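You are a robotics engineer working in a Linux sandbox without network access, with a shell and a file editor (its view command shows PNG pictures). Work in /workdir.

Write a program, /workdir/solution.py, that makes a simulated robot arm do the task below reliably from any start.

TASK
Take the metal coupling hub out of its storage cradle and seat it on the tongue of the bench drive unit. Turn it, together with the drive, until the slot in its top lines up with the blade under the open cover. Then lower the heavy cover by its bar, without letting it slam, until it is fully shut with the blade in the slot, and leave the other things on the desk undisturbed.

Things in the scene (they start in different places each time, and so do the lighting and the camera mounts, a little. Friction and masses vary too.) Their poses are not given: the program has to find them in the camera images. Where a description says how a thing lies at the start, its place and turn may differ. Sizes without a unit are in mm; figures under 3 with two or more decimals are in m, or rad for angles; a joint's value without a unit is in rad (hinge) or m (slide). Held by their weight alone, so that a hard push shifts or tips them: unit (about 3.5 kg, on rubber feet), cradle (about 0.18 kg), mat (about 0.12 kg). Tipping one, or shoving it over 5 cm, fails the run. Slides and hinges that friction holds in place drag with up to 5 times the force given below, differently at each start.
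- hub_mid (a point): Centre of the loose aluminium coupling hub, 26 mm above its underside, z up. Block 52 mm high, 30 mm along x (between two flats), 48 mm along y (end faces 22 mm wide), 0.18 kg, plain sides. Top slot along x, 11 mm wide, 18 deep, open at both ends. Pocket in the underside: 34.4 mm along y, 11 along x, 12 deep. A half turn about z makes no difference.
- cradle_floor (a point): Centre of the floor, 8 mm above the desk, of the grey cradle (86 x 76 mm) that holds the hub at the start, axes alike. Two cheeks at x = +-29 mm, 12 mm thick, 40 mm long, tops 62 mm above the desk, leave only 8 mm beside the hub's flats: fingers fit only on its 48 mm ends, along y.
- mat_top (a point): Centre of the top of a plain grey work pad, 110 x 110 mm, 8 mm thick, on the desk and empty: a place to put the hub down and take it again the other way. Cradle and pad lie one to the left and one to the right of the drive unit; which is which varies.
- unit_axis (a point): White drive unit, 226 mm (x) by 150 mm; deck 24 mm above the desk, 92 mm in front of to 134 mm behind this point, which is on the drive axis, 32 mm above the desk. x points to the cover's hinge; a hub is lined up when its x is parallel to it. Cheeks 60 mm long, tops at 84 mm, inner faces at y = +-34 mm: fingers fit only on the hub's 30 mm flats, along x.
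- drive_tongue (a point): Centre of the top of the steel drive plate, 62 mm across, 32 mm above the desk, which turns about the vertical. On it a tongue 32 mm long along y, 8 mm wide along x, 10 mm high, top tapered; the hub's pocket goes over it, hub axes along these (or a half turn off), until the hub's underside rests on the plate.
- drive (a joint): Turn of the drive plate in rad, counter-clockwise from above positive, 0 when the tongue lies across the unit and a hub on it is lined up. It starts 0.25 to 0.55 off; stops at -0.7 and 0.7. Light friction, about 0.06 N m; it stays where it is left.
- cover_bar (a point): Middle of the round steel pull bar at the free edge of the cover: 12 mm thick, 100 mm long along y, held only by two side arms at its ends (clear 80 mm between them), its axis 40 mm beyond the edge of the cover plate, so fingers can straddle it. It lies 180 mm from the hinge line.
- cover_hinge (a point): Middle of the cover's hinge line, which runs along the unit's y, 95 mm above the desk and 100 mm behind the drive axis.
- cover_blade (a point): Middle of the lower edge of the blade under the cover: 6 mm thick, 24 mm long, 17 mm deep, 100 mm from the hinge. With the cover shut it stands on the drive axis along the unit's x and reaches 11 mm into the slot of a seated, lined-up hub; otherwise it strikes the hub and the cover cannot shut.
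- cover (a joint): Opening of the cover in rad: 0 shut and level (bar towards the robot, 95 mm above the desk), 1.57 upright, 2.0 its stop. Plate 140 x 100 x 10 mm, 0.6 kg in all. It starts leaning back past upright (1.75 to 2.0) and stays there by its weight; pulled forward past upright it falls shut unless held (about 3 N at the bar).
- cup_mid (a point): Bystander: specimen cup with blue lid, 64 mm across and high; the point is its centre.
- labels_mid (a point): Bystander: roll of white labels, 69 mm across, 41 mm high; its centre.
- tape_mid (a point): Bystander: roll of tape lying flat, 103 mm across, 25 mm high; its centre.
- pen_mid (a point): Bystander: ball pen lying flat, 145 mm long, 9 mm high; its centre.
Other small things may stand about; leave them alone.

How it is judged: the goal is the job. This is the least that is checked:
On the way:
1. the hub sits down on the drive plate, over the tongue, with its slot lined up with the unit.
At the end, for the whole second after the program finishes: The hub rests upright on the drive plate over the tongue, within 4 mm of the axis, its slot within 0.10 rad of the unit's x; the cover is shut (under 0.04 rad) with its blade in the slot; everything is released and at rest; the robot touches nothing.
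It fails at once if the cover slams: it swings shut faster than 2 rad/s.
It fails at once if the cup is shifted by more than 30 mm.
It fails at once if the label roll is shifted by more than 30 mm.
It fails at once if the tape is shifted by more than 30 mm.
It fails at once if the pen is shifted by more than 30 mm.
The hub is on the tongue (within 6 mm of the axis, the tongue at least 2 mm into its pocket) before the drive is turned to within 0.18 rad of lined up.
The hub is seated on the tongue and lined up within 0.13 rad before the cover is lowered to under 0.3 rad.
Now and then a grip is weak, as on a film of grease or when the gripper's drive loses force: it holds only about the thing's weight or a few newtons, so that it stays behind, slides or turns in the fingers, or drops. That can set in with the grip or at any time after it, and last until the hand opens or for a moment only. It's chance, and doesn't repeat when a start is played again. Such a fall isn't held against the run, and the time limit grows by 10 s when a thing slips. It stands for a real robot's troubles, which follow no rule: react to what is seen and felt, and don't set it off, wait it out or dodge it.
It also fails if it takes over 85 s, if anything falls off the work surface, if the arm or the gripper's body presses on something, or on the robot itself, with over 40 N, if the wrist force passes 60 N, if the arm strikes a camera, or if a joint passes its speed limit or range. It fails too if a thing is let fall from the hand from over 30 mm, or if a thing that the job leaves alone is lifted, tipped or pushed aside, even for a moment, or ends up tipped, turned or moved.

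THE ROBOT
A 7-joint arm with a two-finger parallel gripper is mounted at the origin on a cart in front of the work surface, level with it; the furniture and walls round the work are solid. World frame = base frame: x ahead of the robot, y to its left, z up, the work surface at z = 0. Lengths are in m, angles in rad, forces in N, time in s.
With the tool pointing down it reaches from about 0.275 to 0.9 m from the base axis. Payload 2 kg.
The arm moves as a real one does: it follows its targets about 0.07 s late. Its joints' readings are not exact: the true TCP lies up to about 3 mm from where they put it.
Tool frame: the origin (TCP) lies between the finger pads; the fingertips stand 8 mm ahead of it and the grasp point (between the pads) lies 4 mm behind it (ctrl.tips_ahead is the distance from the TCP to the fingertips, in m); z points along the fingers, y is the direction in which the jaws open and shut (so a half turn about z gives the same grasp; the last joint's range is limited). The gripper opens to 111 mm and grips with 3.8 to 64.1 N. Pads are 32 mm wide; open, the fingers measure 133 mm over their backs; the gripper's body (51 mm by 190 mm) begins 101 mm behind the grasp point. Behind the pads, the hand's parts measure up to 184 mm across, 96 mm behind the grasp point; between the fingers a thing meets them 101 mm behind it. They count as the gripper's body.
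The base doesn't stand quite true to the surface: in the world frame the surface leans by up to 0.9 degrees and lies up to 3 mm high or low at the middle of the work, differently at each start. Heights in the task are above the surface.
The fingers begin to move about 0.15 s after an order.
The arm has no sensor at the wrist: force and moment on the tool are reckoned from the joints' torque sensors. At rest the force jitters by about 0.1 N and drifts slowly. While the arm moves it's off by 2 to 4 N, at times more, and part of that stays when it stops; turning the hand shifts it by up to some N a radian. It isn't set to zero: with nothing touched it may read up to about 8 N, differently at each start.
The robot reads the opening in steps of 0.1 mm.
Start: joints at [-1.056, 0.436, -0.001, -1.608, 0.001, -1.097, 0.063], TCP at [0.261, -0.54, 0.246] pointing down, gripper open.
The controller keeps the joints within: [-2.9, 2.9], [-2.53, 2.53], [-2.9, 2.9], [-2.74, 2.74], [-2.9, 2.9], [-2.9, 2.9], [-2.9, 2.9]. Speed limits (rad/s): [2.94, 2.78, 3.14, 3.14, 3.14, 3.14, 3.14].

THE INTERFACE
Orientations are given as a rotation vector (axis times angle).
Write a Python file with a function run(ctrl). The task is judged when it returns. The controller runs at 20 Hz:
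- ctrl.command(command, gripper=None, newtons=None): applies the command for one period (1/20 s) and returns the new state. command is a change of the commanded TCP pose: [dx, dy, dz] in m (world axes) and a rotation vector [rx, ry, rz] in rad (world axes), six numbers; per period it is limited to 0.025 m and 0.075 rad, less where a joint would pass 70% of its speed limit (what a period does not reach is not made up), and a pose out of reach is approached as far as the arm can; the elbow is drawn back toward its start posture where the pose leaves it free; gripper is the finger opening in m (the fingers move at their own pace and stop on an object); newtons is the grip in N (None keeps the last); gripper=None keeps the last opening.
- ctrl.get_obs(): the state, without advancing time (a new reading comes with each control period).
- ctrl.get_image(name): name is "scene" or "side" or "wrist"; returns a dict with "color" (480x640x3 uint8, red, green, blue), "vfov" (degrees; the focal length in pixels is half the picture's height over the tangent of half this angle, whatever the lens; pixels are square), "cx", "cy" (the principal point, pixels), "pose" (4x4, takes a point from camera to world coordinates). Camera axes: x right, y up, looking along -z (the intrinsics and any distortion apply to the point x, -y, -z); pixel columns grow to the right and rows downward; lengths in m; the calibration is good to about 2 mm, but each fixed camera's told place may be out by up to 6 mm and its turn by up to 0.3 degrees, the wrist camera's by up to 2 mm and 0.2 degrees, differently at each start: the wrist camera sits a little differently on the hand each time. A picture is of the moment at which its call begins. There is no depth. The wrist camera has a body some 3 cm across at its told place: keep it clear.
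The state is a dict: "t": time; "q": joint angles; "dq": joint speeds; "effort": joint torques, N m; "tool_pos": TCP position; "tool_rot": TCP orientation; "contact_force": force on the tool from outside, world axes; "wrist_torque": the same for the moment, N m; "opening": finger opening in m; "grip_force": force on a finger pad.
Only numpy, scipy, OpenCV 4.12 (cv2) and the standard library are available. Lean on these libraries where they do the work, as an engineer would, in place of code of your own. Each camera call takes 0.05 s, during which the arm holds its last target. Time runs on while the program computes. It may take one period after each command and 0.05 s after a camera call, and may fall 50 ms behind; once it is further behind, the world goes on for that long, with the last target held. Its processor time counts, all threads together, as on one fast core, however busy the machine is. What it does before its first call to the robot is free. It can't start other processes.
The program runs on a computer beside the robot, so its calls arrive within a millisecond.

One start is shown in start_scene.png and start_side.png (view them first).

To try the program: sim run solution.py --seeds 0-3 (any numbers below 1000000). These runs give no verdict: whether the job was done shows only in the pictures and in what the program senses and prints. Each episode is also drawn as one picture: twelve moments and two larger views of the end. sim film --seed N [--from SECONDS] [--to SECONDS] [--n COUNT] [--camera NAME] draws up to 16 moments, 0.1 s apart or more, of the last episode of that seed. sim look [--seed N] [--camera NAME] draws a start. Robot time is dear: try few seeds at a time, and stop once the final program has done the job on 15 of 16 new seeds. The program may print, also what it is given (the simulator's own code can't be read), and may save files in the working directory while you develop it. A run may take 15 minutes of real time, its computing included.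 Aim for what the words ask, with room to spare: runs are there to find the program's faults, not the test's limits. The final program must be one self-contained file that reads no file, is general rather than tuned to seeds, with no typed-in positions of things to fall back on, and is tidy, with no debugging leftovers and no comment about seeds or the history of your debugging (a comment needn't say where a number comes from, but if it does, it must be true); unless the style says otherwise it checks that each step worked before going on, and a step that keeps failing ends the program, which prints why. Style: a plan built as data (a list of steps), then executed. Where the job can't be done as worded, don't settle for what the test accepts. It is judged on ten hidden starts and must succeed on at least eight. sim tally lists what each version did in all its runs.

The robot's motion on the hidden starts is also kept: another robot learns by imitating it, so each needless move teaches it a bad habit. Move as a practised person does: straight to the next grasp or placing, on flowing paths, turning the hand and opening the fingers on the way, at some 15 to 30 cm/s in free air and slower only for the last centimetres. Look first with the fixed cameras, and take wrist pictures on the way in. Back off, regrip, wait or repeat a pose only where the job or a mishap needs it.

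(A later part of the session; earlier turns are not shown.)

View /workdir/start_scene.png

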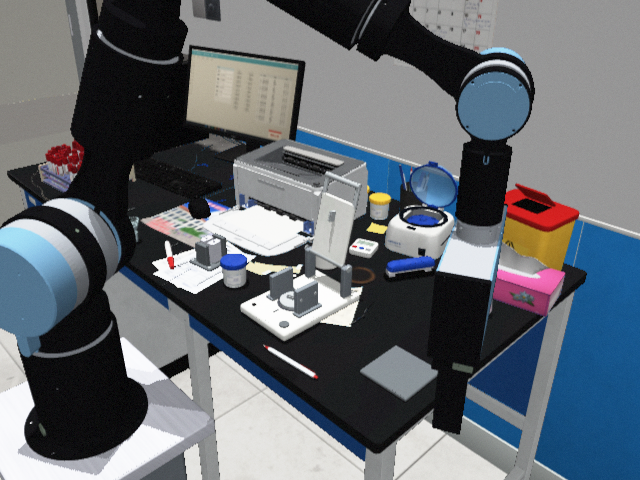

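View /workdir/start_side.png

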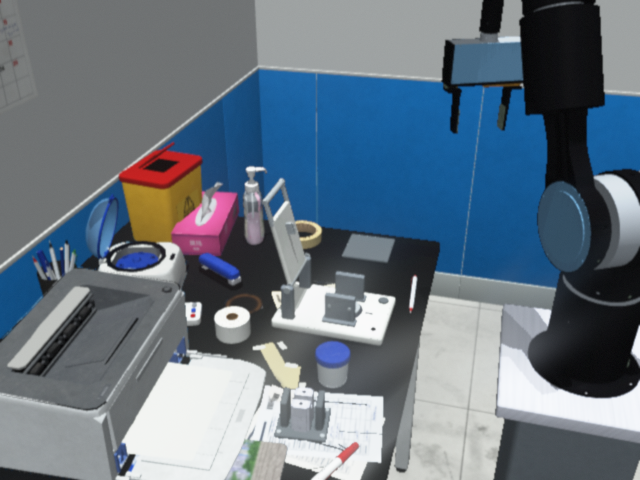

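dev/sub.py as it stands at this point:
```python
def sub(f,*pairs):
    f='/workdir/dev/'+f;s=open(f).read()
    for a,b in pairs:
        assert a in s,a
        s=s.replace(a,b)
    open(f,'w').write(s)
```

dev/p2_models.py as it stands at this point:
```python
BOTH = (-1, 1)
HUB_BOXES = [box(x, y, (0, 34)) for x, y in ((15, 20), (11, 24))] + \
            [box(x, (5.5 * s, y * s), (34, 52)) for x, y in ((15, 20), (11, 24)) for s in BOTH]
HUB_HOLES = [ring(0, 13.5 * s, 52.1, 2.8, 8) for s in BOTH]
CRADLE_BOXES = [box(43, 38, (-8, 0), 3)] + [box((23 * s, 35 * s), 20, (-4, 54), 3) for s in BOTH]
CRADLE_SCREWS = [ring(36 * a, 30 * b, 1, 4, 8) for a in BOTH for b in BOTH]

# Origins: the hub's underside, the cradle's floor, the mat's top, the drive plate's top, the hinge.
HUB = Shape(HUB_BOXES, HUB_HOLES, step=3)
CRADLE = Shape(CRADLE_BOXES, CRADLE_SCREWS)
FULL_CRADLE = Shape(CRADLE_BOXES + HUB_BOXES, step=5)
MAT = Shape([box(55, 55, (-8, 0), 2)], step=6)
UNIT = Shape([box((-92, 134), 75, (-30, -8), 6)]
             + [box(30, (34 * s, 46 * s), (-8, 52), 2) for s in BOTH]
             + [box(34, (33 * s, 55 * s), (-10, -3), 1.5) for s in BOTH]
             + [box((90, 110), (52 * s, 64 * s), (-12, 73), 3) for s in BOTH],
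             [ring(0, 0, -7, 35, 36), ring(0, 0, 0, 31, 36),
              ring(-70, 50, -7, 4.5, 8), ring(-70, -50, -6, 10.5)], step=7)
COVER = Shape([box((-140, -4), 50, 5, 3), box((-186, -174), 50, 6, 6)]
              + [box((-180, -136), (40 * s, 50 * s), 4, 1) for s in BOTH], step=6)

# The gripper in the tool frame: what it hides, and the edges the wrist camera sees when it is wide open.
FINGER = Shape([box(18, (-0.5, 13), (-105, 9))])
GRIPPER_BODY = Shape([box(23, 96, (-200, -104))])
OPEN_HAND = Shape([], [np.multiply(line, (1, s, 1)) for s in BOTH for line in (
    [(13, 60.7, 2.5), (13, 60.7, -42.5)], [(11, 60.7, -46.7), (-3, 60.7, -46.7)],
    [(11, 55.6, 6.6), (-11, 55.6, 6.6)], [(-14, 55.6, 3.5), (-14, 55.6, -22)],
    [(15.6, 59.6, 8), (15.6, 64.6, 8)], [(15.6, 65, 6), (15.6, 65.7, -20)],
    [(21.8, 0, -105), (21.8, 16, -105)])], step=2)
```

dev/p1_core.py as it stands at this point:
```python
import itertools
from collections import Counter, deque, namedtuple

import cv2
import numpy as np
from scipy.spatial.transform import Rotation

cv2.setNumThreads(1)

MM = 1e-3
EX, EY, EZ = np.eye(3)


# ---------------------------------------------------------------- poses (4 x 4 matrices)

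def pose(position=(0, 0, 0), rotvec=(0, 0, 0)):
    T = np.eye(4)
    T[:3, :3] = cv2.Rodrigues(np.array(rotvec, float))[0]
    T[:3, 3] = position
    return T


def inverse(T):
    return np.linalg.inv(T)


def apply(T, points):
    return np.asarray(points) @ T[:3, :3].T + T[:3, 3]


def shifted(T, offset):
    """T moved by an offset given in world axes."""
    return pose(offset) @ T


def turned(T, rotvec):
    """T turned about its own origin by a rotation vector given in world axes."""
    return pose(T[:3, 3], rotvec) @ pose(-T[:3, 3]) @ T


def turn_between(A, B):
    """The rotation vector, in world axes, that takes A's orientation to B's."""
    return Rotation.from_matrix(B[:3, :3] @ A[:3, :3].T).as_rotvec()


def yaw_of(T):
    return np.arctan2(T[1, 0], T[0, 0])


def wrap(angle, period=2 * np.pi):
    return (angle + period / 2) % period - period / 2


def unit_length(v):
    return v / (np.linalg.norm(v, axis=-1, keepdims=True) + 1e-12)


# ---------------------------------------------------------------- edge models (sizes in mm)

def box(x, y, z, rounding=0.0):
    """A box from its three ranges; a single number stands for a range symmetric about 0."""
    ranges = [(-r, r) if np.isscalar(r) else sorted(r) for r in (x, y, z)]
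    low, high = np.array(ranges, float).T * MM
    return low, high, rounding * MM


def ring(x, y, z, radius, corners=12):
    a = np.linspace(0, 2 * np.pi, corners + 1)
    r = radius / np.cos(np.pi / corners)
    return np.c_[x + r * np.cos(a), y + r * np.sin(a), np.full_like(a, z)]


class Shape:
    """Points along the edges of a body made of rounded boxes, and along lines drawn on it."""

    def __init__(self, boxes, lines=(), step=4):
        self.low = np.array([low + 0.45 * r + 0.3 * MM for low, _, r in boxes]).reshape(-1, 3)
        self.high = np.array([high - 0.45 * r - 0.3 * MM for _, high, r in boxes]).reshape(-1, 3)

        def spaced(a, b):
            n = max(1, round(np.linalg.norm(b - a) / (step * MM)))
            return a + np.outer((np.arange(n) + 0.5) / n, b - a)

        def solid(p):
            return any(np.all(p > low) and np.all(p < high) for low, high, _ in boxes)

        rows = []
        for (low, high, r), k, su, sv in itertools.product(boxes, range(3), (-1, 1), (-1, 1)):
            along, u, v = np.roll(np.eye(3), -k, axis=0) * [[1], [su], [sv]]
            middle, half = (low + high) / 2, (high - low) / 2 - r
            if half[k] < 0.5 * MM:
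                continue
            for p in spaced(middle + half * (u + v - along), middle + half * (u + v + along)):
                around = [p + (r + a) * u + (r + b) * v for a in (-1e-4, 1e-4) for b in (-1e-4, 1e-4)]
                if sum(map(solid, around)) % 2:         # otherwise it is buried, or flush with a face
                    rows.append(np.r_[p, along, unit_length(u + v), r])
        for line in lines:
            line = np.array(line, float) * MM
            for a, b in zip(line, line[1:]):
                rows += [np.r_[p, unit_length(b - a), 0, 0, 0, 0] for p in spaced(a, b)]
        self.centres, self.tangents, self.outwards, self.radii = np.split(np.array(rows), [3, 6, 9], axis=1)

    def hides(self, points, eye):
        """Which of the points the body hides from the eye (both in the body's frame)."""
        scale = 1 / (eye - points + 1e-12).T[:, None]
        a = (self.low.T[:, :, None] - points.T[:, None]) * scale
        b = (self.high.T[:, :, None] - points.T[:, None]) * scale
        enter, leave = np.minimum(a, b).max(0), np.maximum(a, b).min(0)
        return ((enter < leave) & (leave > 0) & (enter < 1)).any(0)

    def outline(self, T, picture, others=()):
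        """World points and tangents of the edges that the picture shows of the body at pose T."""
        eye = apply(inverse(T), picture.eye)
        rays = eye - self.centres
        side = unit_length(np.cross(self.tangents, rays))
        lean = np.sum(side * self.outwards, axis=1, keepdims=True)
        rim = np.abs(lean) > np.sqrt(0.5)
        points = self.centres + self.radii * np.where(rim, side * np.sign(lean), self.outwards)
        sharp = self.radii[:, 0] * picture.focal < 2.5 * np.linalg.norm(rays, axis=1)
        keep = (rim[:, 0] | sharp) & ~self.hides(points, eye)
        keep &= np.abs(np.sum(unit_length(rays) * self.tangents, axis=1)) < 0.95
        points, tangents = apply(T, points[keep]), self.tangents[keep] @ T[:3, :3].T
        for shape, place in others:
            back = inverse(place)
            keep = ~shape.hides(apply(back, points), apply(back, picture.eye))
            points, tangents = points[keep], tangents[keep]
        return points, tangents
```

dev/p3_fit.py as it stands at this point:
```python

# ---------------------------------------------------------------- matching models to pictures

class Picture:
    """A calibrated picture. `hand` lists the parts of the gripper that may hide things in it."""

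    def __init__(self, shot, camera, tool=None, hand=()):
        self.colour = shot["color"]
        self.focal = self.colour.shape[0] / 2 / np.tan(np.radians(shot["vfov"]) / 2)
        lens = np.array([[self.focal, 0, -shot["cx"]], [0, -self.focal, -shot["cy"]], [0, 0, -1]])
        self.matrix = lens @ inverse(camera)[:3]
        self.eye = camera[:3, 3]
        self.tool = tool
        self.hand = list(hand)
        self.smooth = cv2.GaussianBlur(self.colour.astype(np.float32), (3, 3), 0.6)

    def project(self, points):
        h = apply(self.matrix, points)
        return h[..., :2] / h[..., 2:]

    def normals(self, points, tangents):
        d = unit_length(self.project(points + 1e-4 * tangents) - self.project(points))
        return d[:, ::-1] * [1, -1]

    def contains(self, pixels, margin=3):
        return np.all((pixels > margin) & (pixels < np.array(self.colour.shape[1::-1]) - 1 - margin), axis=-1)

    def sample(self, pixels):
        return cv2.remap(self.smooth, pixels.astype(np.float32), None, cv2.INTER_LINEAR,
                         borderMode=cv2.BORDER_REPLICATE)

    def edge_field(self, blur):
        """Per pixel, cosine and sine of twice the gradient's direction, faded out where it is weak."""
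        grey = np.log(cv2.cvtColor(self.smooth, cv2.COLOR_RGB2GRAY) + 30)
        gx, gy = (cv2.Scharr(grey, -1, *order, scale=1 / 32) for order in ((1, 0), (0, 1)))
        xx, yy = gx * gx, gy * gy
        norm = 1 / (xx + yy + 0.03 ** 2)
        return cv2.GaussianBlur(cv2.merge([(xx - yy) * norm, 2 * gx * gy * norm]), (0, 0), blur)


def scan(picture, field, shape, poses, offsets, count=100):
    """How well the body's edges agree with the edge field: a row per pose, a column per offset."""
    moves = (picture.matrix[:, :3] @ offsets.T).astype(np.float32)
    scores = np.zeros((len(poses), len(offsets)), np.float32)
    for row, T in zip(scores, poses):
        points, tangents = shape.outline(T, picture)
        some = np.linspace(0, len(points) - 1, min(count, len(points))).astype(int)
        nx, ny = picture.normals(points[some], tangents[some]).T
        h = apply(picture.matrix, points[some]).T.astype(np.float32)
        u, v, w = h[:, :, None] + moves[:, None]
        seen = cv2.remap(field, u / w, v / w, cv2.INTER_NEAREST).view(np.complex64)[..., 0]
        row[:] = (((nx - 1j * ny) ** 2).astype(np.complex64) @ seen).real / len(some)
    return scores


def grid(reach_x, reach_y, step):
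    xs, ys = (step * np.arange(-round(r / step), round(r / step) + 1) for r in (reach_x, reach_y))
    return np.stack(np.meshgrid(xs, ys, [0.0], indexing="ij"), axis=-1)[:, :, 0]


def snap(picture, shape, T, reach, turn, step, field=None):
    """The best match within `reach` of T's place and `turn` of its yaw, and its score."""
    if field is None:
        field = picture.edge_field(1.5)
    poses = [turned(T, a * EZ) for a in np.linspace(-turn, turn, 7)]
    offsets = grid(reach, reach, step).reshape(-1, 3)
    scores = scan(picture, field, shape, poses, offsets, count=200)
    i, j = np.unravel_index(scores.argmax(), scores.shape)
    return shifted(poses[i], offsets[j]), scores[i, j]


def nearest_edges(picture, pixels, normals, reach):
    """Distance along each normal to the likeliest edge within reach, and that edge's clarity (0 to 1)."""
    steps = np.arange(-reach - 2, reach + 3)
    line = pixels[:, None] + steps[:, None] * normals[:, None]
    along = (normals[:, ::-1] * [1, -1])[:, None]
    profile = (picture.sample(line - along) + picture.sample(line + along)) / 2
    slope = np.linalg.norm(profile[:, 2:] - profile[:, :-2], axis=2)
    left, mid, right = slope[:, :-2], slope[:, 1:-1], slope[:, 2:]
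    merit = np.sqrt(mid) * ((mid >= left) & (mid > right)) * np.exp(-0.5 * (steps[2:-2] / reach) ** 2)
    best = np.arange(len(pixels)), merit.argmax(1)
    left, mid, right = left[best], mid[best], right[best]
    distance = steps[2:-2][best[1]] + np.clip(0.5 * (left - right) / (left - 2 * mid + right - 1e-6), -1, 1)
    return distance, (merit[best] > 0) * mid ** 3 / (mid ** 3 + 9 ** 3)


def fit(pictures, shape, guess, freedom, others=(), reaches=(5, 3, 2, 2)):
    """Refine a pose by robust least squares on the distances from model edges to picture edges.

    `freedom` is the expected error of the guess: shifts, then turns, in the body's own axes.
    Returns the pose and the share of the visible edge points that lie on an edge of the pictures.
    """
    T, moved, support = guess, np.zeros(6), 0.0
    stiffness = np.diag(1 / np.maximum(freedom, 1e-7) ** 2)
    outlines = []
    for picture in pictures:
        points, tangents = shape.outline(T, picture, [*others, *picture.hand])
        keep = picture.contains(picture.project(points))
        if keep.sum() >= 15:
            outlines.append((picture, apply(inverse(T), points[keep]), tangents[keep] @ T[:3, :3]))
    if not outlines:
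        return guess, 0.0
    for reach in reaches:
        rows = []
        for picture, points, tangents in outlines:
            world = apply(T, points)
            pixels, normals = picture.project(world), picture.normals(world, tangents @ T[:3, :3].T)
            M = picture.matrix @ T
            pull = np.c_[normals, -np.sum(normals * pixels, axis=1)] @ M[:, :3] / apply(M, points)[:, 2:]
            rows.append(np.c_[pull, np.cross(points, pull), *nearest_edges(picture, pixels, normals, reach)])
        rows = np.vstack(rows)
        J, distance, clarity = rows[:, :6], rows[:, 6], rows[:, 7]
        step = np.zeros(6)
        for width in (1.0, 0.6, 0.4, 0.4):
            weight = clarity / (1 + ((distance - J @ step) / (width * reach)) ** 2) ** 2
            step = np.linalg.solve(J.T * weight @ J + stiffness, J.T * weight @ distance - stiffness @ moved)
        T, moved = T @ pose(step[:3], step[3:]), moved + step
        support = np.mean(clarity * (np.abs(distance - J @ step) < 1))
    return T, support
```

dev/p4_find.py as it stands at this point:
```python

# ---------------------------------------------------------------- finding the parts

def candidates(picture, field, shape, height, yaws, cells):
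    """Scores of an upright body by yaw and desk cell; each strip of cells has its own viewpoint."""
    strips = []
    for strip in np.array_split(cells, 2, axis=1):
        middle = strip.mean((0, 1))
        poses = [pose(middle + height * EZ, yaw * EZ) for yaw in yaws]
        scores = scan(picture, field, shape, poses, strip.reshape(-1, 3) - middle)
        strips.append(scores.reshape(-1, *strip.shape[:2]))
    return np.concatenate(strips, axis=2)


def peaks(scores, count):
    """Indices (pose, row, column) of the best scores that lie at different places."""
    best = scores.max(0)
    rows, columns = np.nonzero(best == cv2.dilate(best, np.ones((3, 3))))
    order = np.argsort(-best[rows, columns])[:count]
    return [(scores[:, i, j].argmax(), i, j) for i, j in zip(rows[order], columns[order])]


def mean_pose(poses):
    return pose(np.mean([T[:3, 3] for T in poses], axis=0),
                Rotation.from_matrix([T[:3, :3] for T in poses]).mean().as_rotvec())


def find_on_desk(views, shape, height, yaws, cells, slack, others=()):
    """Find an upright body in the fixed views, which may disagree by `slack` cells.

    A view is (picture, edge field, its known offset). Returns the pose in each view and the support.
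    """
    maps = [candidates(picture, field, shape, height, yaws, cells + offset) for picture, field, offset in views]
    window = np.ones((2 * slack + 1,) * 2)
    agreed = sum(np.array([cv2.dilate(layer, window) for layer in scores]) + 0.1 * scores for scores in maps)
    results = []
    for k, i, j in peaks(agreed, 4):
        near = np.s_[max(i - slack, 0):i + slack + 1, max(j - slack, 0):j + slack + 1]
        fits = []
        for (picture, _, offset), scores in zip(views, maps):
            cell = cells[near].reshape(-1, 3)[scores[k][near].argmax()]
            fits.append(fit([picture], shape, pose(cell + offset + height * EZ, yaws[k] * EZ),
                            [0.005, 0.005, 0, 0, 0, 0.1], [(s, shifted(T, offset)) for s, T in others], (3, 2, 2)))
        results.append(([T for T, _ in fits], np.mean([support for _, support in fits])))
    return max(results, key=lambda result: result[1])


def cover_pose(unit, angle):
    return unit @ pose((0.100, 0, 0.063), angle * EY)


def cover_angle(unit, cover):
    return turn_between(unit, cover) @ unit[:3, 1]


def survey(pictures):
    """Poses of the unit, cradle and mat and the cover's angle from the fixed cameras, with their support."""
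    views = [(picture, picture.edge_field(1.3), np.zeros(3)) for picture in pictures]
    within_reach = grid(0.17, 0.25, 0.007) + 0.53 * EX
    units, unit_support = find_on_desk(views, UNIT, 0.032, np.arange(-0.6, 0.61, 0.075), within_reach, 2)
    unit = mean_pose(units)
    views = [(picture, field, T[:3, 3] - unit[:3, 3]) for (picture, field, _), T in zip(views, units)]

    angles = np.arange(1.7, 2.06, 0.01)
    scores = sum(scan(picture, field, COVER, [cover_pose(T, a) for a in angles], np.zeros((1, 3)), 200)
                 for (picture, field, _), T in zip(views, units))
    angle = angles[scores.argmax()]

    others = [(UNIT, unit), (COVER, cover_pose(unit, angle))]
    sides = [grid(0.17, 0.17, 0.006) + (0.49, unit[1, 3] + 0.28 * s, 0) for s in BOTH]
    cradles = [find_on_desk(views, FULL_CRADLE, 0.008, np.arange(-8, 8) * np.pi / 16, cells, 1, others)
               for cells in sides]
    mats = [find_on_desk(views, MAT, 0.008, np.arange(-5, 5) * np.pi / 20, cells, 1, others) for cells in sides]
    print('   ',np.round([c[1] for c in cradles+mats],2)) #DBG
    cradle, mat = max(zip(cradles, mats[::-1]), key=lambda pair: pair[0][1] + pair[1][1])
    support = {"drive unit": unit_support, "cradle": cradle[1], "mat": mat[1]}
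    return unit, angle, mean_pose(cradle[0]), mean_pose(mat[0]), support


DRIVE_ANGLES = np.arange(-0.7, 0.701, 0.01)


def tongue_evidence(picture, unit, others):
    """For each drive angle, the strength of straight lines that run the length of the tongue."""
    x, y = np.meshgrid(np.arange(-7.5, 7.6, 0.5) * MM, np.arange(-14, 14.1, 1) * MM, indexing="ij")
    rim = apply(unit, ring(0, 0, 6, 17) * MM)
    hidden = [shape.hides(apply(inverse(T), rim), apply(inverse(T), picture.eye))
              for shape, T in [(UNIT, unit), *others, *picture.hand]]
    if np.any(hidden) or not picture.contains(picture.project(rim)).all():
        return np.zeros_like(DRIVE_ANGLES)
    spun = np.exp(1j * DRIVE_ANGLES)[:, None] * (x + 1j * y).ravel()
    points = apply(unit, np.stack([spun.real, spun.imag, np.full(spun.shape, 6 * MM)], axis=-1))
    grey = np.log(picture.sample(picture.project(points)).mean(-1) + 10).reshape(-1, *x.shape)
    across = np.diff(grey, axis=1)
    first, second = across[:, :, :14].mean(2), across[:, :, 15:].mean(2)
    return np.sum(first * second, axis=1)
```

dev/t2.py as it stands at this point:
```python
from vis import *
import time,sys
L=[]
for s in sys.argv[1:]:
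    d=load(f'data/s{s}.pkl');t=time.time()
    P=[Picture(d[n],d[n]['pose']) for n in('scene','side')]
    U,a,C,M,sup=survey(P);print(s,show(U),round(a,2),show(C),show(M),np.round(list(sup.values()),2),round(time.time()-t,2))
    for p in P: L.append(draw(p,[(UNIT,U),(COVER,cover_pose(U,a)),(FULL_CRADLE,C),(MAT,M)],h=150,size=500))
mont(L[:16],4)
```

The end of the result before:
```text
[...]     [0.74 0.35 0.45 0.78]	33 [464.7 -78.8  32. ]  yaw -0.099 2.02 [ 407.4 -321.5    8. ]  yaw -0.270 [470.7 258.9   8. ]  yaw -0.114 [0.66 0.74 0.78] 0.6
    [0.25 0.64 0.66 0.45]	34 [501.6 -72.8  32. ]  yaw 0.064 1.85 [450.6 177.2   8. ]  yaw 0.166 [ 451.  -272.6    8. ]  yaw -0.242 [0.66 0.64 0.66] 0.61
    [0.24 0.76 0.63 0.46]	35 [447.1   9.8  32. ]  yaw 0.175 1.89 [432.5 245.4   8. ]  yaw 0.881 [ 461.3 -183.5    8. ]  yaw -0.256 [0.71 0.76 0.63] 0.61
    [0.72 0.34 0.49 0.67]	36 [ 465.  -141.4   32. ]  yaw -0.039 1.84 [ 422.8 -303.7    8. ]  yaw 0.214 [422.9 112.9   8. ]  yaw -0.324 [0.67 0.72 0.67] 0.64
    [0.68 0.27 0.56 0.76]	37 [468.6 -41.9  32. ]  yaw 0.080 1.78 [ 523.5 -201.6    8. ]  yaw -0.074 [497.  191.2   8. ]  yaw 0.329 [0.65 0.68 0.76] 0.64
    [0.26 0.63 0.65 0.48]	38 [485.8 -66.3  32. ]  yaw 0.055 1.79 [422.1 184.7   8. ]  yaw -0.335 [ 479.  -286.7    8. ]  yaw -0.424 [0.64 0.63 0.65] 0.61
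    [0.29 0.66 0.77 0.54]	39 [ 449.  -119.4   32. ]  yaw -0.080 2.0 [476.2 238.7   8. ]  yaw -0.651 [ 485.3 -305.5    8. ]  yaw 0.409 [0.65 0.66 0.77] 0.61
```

```bash
cd /workdir; python3 - <<'E'
import sys;sys.path.insert(0,'dev')
from sub import sub
sub('p2_models.py',("(15, 20)","(15, 21)"),("ring(0, 13.5 * s, 52.1, 2.8, 8)","ring(0, 14 * s, 52.2, 2.9, 8)"),
("ring(36 * a, 30 * b, 1, 4, 8)","ring(36.2 * a, 30.1 * b, 1.6, 3.9, 8)"),
("box(34, (33 * s, 55 * s), (-10, -3), 1.5)","box(34.3, (32.7 * s, 55.3 * s), (-10, -4), 1.5)"),
("box((90, 110), (52 * s, 64 * s), (-12, 73), 3)","box((89.7, 110.3), (51 * s, 65 * s), (-12, 73), 3)"),
("ring(0, 0, -7, 35, 36), ring(0, 0, 0, 31, 36)","ring(0, 0, -7.3, 35.8, 36), ring(0, 0, 0, 30.6, 36)"),
("ring(-70, 50, -7, 4.5, 8), ring(-70, -50, -6, 10.5)","ring(-70, 50, -7, 4.8, 8), ring(-70, -50, -6, 10.9)"),
("box(55, 55, (-8, 0), 2)","box(55, 55, (-8, 0), 3)"),
("box(23, 96, (-200, -104))","box(23, 96, (-215, -104))"))
sub('p1_core.py',("""    def __init__(self, boxes, lines=(), step=4):
""","""    def __init__(self, boxes, lines=(), step=4):
        self.corners = np.array([list(itertools.product(*zip(low, high))) for low, high, _ in boxes])
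"""))
sub('p3_fit.py',("def edge_field(self, blur):","def edge_field(self, others=()):"),
("faded out where it is weak.","faded where it is weak or hidden."),
("""        return cv2.GaussianBlur(cv2.merge([(xx - yy) * norm, 2 * gx * gy * norm]), (0, 0), blur)""",
"""        for shape, T in [*others, *self.hand]:
            for corners in apply(self.matrix @ T, shape.corners):
                if corners[:, 2].min() > 0.02:
                    hull = cv2.convexHull(np.round(corners[:, :2] / corners[:, 2:]).astype(np.int32))
                    cv2.fillConvexPoly(norm, hull, 0)
                    cv2.polylines(norm, [hull], True, 0, 3)
        return cv2.GaussianBlur(cv2.merge([(xx - yy) * norm, 2 * gx * gy * norm]), (0, 0), 1.4)"""),
("picture.edge_field(1.5)","picture.edge_field()"),
("support = np.mean(clarity * (np.abs(distance - J @ step) < 1))","support = clarity @ (np.abs(distance - J @ step) < 1) / (len(clarity) + 10)"))
s=open('dev/p4_find.py').read()
a=s.index("def find_on_desk");b=s.index("def cover_pose")
s=s[:a]+'''def find_on_desk(views, shape, height, yaws, cells, slack, others=(), likeness=None):
    """Find an upright body in several views, which may disagree by `slack` cells.

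    A view is (picture, edge field, its known offset). Returns the pose in each view, the views'
    weights and the support. `likeness` may judge a match by something other than its edges.
    """
    maps = [candidates(picture, field, shape, height, yaws, cells + offset) for picture, field, offset in views]
    window = np.ones((2 * slack + 1,) * 2)
    agreed = sum(np.array([cv2.dilate(layer, window) for layer in scores]) + 0.1 * scores for scores in maps)
    results = []
    for k, i, j in peaks(agreed, 4):
        near = np.s_[max(i - slack, 0):i + slack + 1, max(j - slack, 0):j + slack + 1]
        poses, shown, matched = [], [], []
        for (picture, _, offset), scores in zip(views, maps):
            cell = cells[near].reshape(-1, 3)[scores[k][near].argmax()]
            in_front = [(other, shifted(T, offset)) for other, T in others]
            T, support = fit([picture], shape, pose(cell + offset + height * EZ, yaws[k] * EZ),
                             [0.005, 0.005, 0, 0, 0, 0.1], in_front, (3, 2, 2))
            poses.append(T)
            shown.append(len(shape.outline(T, picture, in_front + picture.hand)[0]))
            matched.append(shown[-1] * support * (likeness(picture, T) if likeness else 1) + 1e-6)
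        results.append((poses, matched, sum(matched) / (sum(shown) + 0.05 * len(shape.centres))))
    return max(results, key=lambda result: result[2])


def greyness(picture, mat):
    """Near 1 if much of the mat's top is mid grey, unlike the black desk and the white papers."""
    colours = picture.sample(picture.project(apply(mat, grid(0.045, 0.045, 0.015))))
    level = colours.mean(-1)
    return min(1.0, 0.2 + 1.6 * np.mean((level > 55) & (level < 205) & (np.ptp(colours, axis=-1) < 0.3 * level)))


'''+s[b:]
a=s.index("def survey");b=s.index("DRIVE_ANGLES =")
s=s[:a]+'''def survey(pictures):
    """Poses of the unit, cradle and mat and the cover's angle from the fixed cameras, with their support."""
    views = [(picture, picture.edge_field(), np.zeros(3)) for picture in pictures]
    ahead = grid(0.15, 0.24, 0.007) + 0.51 * EX
    units, _, unit_support = find_on_desk(views, UNIT, 0.032, np.arange(-0.45, 0.46, 0.075), ahead, 2)
    unit = mean_pose(units)

    angles, scores = np.arange(1.74, 2.02, 0.01), 0
    for (picture, field, _), T in zip(views, units):
        T, _ = fit([picture], UNIT, T, [0.005] * 3 + [0.01] * 3, reaches=(2, 2))
        scores += scan(picture, field, COVER, [cover_pose(T, a) for a in angles], np.zeros((1, 3)), 200)
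    angle = angles[scores.argmax()]

    others = [(UNIT, unit), (COVER, cover_pose(unit, angle))]
    offsets = [T[:3, 3] - unit[:3, 3] for T in units]
    views = [(picture, picture.edge_field([(shape, shifted(T, offset)) for shape, T in others]), offset)
             for picture, offset in zip(pictures, offsets)]

    def find_beside(side, shape, yaws, likeness=None):
        cells = grid(0.16, 0.16, 0.006) + (0.49, unit[1, 3] + 0.28 * side, 0)
        poses, weights, support = find_on_desk(views, shape, 0.008, yaws, cells, 1, others, likeness)
        return mean_pose([shifted(T, -offset) for T, offset in zip(poses, offsets)], weights), support

    cradles = [find_beside(s, FULL_CRADLE, np.arange(-8, 8) * np.pi / 16) for s in BOTH]
    mats = [find_beside(-s, MAT, np.arange(-5, 5) * np.pi / 20, greyness) for s in BOTH]
    print('   ',np.round([c[1] for c in cradles+mats],2)) #DBG
    cradle, mat = max(zip(cradles, mats), key=lambda pair: pair[0][1] + pair[1][1])
    return unit, angle, cradle[0], mat[0], {"drive unit": unit_support, "cradle": cradle[1], "mat": mat[1]}


'''+s[b:]
s=s.replace('''def mean_pose(poses):
    return pose(np.mean([T[:3, 3] for T in poses], axis=0),
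                Rotation.from_matrix([T[:3, :3] for T in poses]).mean().as_rotvec())''','''def mean_pose(poses, weights=None):
    return pose(np.average([T[:3, 3] for T in poses], axis=0, weights=weights),
                Rotation.from_matrix([T[:3, :3] for T in poses]).mean(weights).as_rotvec())''')
open('dev/p4_find.py','w').write(s)
s=open('dev/p2_models.py').read()
s+='''
def hand_parts(tool, opening):
    fingers = [(FINGER, tool @ pose(rotvec=a * EZ) @ pose(EY * opening / 2)) for a in (0, np.pi)]
    return [(GRIPPER_BODY, tool), *fingers]

'''
open('dev/p2_models.py','w').write(s)
sub('t2.py',("Picture(d[n],d[n]['pose'])","Picture(d[n],d[n]['pose'],None,hand_parts(pose(d['obs']['tool_pos'],d['obs']['tool_rot']),.111))"))
E
python3 dev/t2.py 0 12 17 31 9 13 21 16 $(seq 1 8) 10 11 14 15 18 19 20 $(seq 22 30) $(seq 32 39) | sed 's/tilt \[[^]]*\]//g' | paste - -
```

View /workdir/pics/z.png

```text
    [0.62 0.31 0.53 0.39]	0 [ 470.6 -110.7   32. ]  yaw -0.196 1.82 [ 543.2 -312.5    8. ]  yaw 0.540 [501.9 162.4   8. ]  yaw -0.526 [0.62 0.62 0.53] 0.51
    [0.53 0.33 0.68 0.26]	12 [459.2  76.   32. ]  yaw -0.122 2.01 [ 591.3 -329.9    8. ]  yaw -0.579 [460.6 243.1   8. ]  yaw -0.287 [0.61 0.53 0.68] 0.5
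    [0.21 0.63 0.25 0.65]	17 [485.4 -25.7  32. ]  yaw -0.053 1.76 [480.5 161.2   8. ]  yaw 0.093 [ 558.4 -317.2    8. ]  yaw 0.026 [0.66 0.63 0.65] 0.48
    [0.6  0.27 0.71 0.19]	31 [514.7 -49.8  32. ]  yaw -0.013 1.75 [ 591.  -194.7    8. ]  yaw 0.002 [468.4 220.2   8. ]  yaw 0.595 [0.59 0.6  0.71] 0.47
    [0.19 0.56 0.29 0.58]	9 [479.4  -5.8  32. ]  yaw 0.109 2.02 [445.6 300.4   8. ]  yaw 0.529 [ 462.7 -272.1    8. ]  yaw -0.202 [0.65 0.56 0.58] 0.47
    [0.66 0.3  0.67 0.31]	13 [525.7 -37.9  32. ]  yaw -0.091 2.02 [ 396.2 -278.     8. ]  yaw -0.920 [418.6 159.8   8. ]  yaw 0.312 [0.65 0.66 0.67] 0.5
    [0.24 0.57 0.31 0.6 ]	21 [517.8 -75.3  32. ]  yaw -0.162 2.02 [459.7 148.7   8. ]  yaw -1.031 [ 479.9 -258.6    8. ]  yaw 0.418 [0.65 0.57 0.6 ] 0.49
    [0.61 0.28 0.65 0.43]	16 [474.3  -4.3  32. ]  yaw -0.066 2.02 [ 567.1 -176.7    8. ]  yaw 0.971 [483.5 166.9   8. ]  yaw 0.189 [0.64 0.61 0.65] 0.48
    [0.67 0.29 0.66 0.25]	1 [ 536.3 -106.7   32. ]  yaw 0.177 1.82 [ 423.7 -309.     8. ]  yaw -0.235 [436.6 217.9   8. ]  yaw -0.061 [0.72 0.67 0.66] 0.46
    [0.6  0.31 0.65 0.12]	2 [522.  -26.1  32. ]  yaw -0.166 1.85 [ 548.8 -253.4    8. ]  yaw -0.154 [456.6 171.6   8. ]  yaw -0.597 [0.59 0.6  0.65] 0.46
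    [0.55 0.31 0.58 0.15]	3 [456.9 -79.   32. ]  yaw 0.032 2.01 [ 560.5 -281.     8. ]  yaw -0.091 [417.  206.2   8. ]  yaw -0.260 [0.63 0.55 0.58] 0.47
    [0.63 0.29 0.63 0.3 ]	4 [547.8 -59.2  32. ]  yaw -0.162 1.81 [ 426.1 -246.     8. ]  yaw -0.141 [400.8 205.7   8. ]  yaw -0.065 [0.61 0.63 0.63] 0.51
    [0.25 0.6  0.46 0.58]	5 [521.9 -67.3  32. ]  yaw -0.086 1.91 [381.8 239.8   8. ]  yaw -0.087 [ 517.2 -279.7    8. ]  yaw -0.190 [0.6  0.6  0.58] 0.47
    [0.23 0.6  0.36 0.74]	6 [512.3 -48.1  32. ]  yaw -0.050 2.02 [517.2 116.    8. ]  yaw -0.589 [ 458.5 -274.4    8. ]  yaw 0.484 [0.65 0.6  0.74] 0.5
    [0.63 0.32 0.72 0.51]	7 [446.2  63.4  32. ]  yaw -0.123 1.91 [ 542.9 -199.3    8. ]  yaw 0.418 [456.3 249.4   8. ]  yaw 0.054 [0.58 0.63 0.72] 0.5
    [0.2  0.58 0.29 0.65]	8 [480.9 -41.   32. ]  yaw 0.112 1.91 [464.4 209.4   8. ]  yaw 0.084 [ 437.3 -309.1    8. ]  yaw -0.104 [0.71 0.58 0.65] 0.48
    [0.59 0.3  0.63 0.44]	10 [523.8 -48.9  32. ]  yaw -0.141 2.02 [ 535.8 -306.3    8. ]  yaw 0.160 [466.6 194.    8. ]  yaw -0.053 [0.65 0.59 0.63] 0.49
    [0.2  0.56 0.33 0.63]	11 [531.2 -27.6  32. ]  yaw -0.184 1.94 [439.9 228.8   8. ]  yaw -0.700 [ 432.5 -271.     8. ]  yaw -0.236 [0.65 0.56 0.63] 0.5
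    [0.23 0.63 0.18 0.64]	14 [ 532.9 -133.2   32. ]  yaw 0.142 2.0 [462.3 216.6   8. ]  yaw -0.014 [ 505.2 -313.6    8. ]  yaw 0.096 [0.68 0.63 0.64] 0.51
    [0.19 0.65 0.36 0.66]	15 [505.5 -82.   32. ]  yaw -0.190 1.87 [422.2 243.1   8. ]  yaw -0.389 [ 397.1 -296.3    8. ]  yaw 0.217 [0.61 0.65 0.66] 0.49
    [0.21 0.6  0.15 0.63]	18 [ 491.3 -115.    32. ]  yaw -0.172 1.9 [457.9 176.3   8. ]  yaw -0.097 [ 444.8 -297.1    8. ]  yaw 0.028 [0.64 0.6  0.63] 0.52
    [0.18 0.67 0.25 0.65]	19 [494.4 -16.6  32. ]  yaw -0.175 1.99 [447.1 218.7   8. ]  yaw 0.276 [ 379.2 -227.5    8. ]  yaw -0.152 [0.65 0.67 0.65] 0.5
    [0.18 0.54 0.2  0.58]	20 [501.7  -5.6  32. ]  yaw 0.006 1.84 [452.3 222.8   8. ]  yaw 0.816 [ 391.  -190.7    8. ]  yaw -0.192 [0.6  0.54 0.58] 0.52
    [0.22 0.65 0.32 0.68]	22 [468.  -88.9  32. ]  yaw 0.062 1.85 [395.1 171.5   8. ]  yaw 0.185 [ 482.2 -252.1    8. ]  yaw 0.061 [0.59 0.65 0.68] 0.54
    [0.62 0.3  0.65 0.38]	23 [494.   62.5  32. ]  yaw -0.152 1.9 [ 456.8 -243.8    8. ]  yaw -0.582 [478.9 279.1   8. ]  yaw 0.102 [0.59 0.62 0.65] 0.5
    [0.66 0.28 0.7  0.32]	24 [522.2 -52.4  32. ]  yaw -0.004 1.83 [ 445.2 -280.8    8. ]  yaw -0.813 [414.7 238.8   8. ]  yaw 0.353 [0.63 0.66 0.7 ] 0.51
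    [0.71 0.28 0.72 0.14]	25 [465.9 -46.3  32. ]  yaw -0.057 2.01 [ 404.  -219.2    8. ]  yaw 0.204 [448.8 182.8   8. ]  yaw 0.532 [0.59 0.71 0.72] 0.49
    [0.19 0.64 0.16 0.64]	26 [483. -93.  32.]  yaw 0.085 2.01 [465.1 242.8   8. ]  yaw -0.394 [ 466.4 -285.3    8. ]  yaw 0.286 [0.65 0.64 0.64] 0.48
    [0.65 0.3  0.59 0.32]	27 [436.2  17.   32. ]  yaw -0.077 2.01 [ 380.9 -228.5    8. ]  yaw -0.740 [487.2 282.    8. ]  yaw -0.438 [0.63 0.65 0.59] 0.47
    [0.66 0.32 0.65 0.36]	28 [521.1 -45.3  32. ]  yaw -0.191 2.01 [ 380.1 -172.1    8. ]  yaw 0.773 [455.9 140.4   8. ]  yaw 0.333 [0.66 0.66 0.65] 0.46
    [0.63 0.27 0.6  0.17]	29 [469.  -60.7  32. ]  yaw -0.091 1.76 [ 537.  -293.4    8. ]  yaw 0.112 [529.9 119.4   8. ]  yaw -0.373 [0.59 0.63 0.6 ] 0.48
    [0.23 0.63 0.19 0.67]	30 [483.   -2.1  32. ]  yaw 0.029 1.87 [468.5 226.4   8. ]  yaw -0.753 [ 406.5 -309.6    8. ]  yaw 0.052 [0.7  0.63 0.67] 0.5
    [0.21 0.66 0.19 0.58]	32 [516.9 -63.9  32. ]  yaw -0.065 1.77 [479.6 198.    8. ]  yaw 0.271 [ 456.8 -301.6    8. ]  yaw -0.118 [0.6  0.66 0.58] 0.5
    [0.69 0.31 0.65 0.39]	33 [465.1 -78.9  32. ]  yaw -0.101 2.02 [ 407.3 -321.5    8. ]  yaw -0.280 [471.1 259.7   8. ]  yaw -0.105 [0.63 0.69 0.65] 0.49
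    [0.21 0.6  0.25 0.51]	34 [501.8 -72.8  32. ]  yaw 0.061 1.86 [450.5 177.4   8. ]  yaw 0.172 [ 451.2 -272.5    8. ]  yaw -0.242 [0.63 0.6  0.51] 0.48
    [0.26 0.67 0.48 0.69]	35 [447.1   9.8  32. ]  yaw 0.176 1.89 [431.9 244.5   8. ]  yaw 0.881 [ 462.4 -183.     8. ]  yaw -0.257 [0.69 0.67 0.69] 0.47
    [0.68 0.27 0.7  0.25]	36 [ 465.2 -141.4   32. ]  yaw -0.039 1.83 [ 422.7 -303.6    8. ]  yaw 0.212 [423.8 113.3   8. ]  yaw -0.323 [0.63 0.68 0.7 ] 0.49
    [0.63 0.21 0.66 0.29]	37 [468.7 -41.5  32. ]  yaw 0.082 1.79 [ 523.4 -201.3    8. ]  yaw -0.069 [497.5 194.1   8. ]  yaw 0.342 [0.62 0.63 0.66] 0.47
    [0.19 0.58 0.38 0.61]	38 [486.1 -66.7  32. ]  yaw 0.052 1.8 [422.3 185.3   8. ]  yaw -0.335 [ 479.6 -287.2    8. ]  yaw -0.423 [0.59 0.58 0.61] 0.5
    [0.21 0.62 0.18 0.7 ]	39 [ 449.4 -119.4   32. ]  yaw -0.082 2.0 [476.2 238.9   8. ]  yaw -0.649 [ 485.6 -305.5    8. ]  yaw 0.400 [0.65 0.62 0.7 ] 0.49
```

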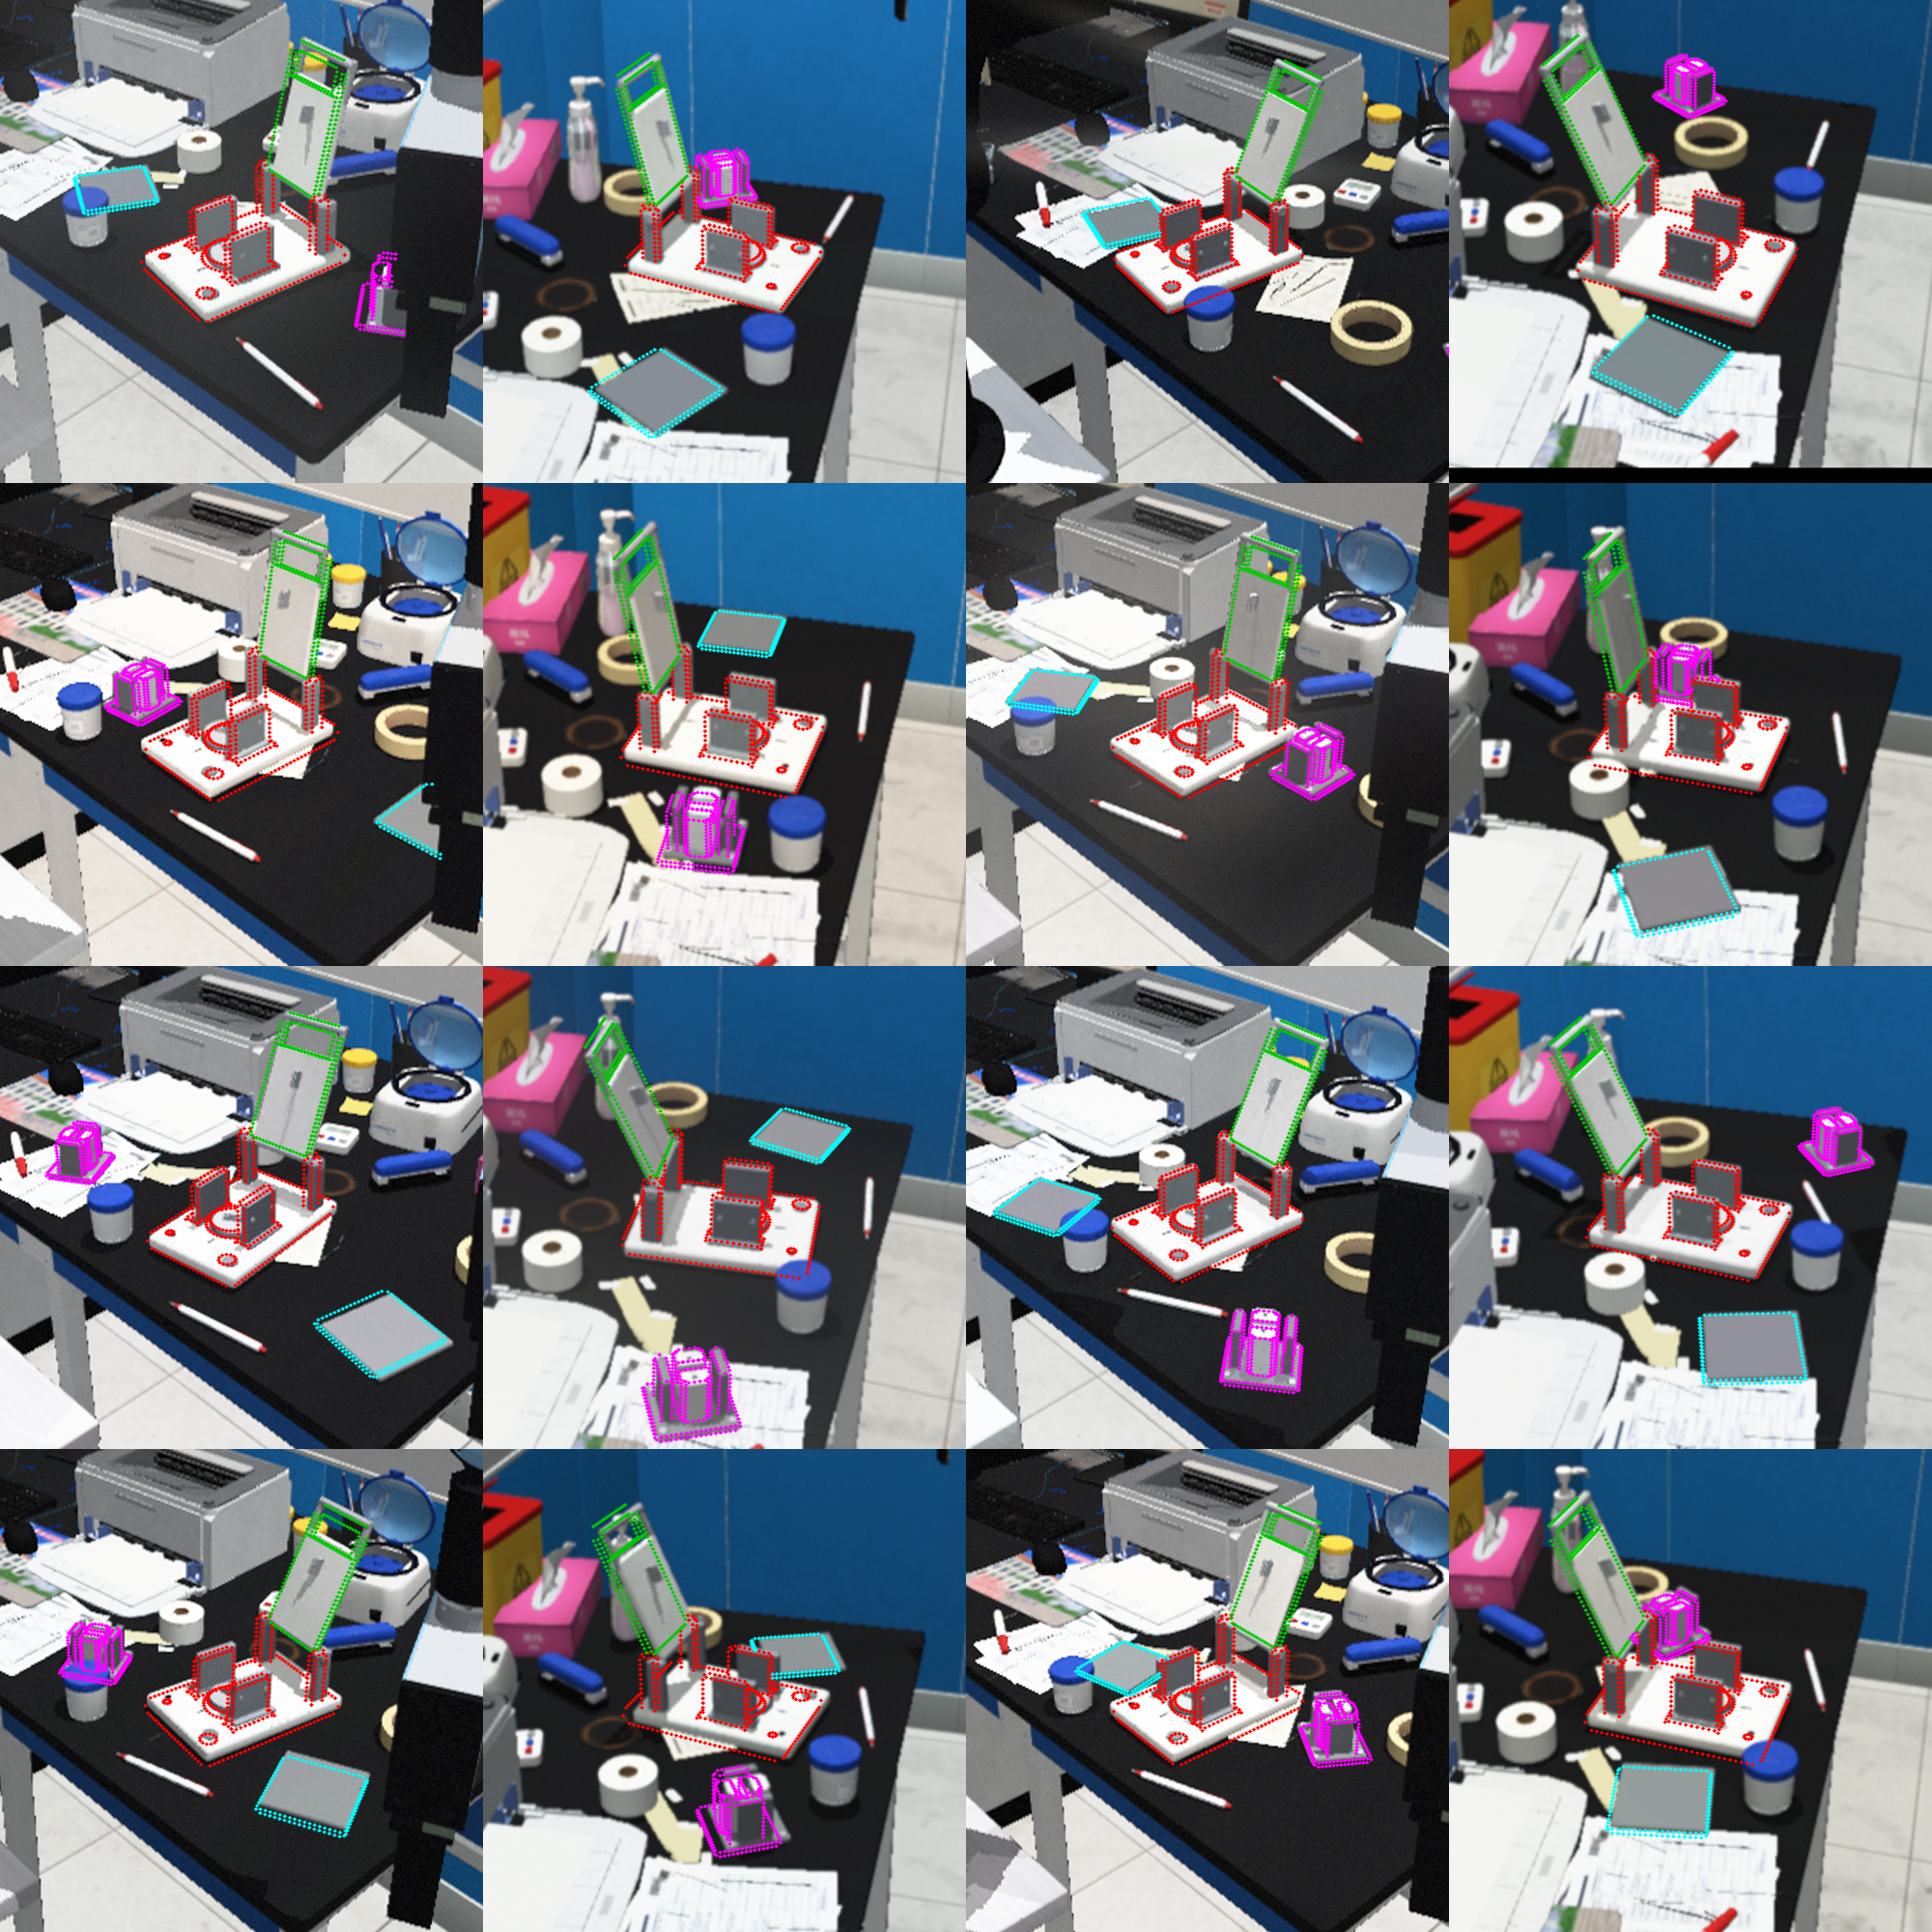

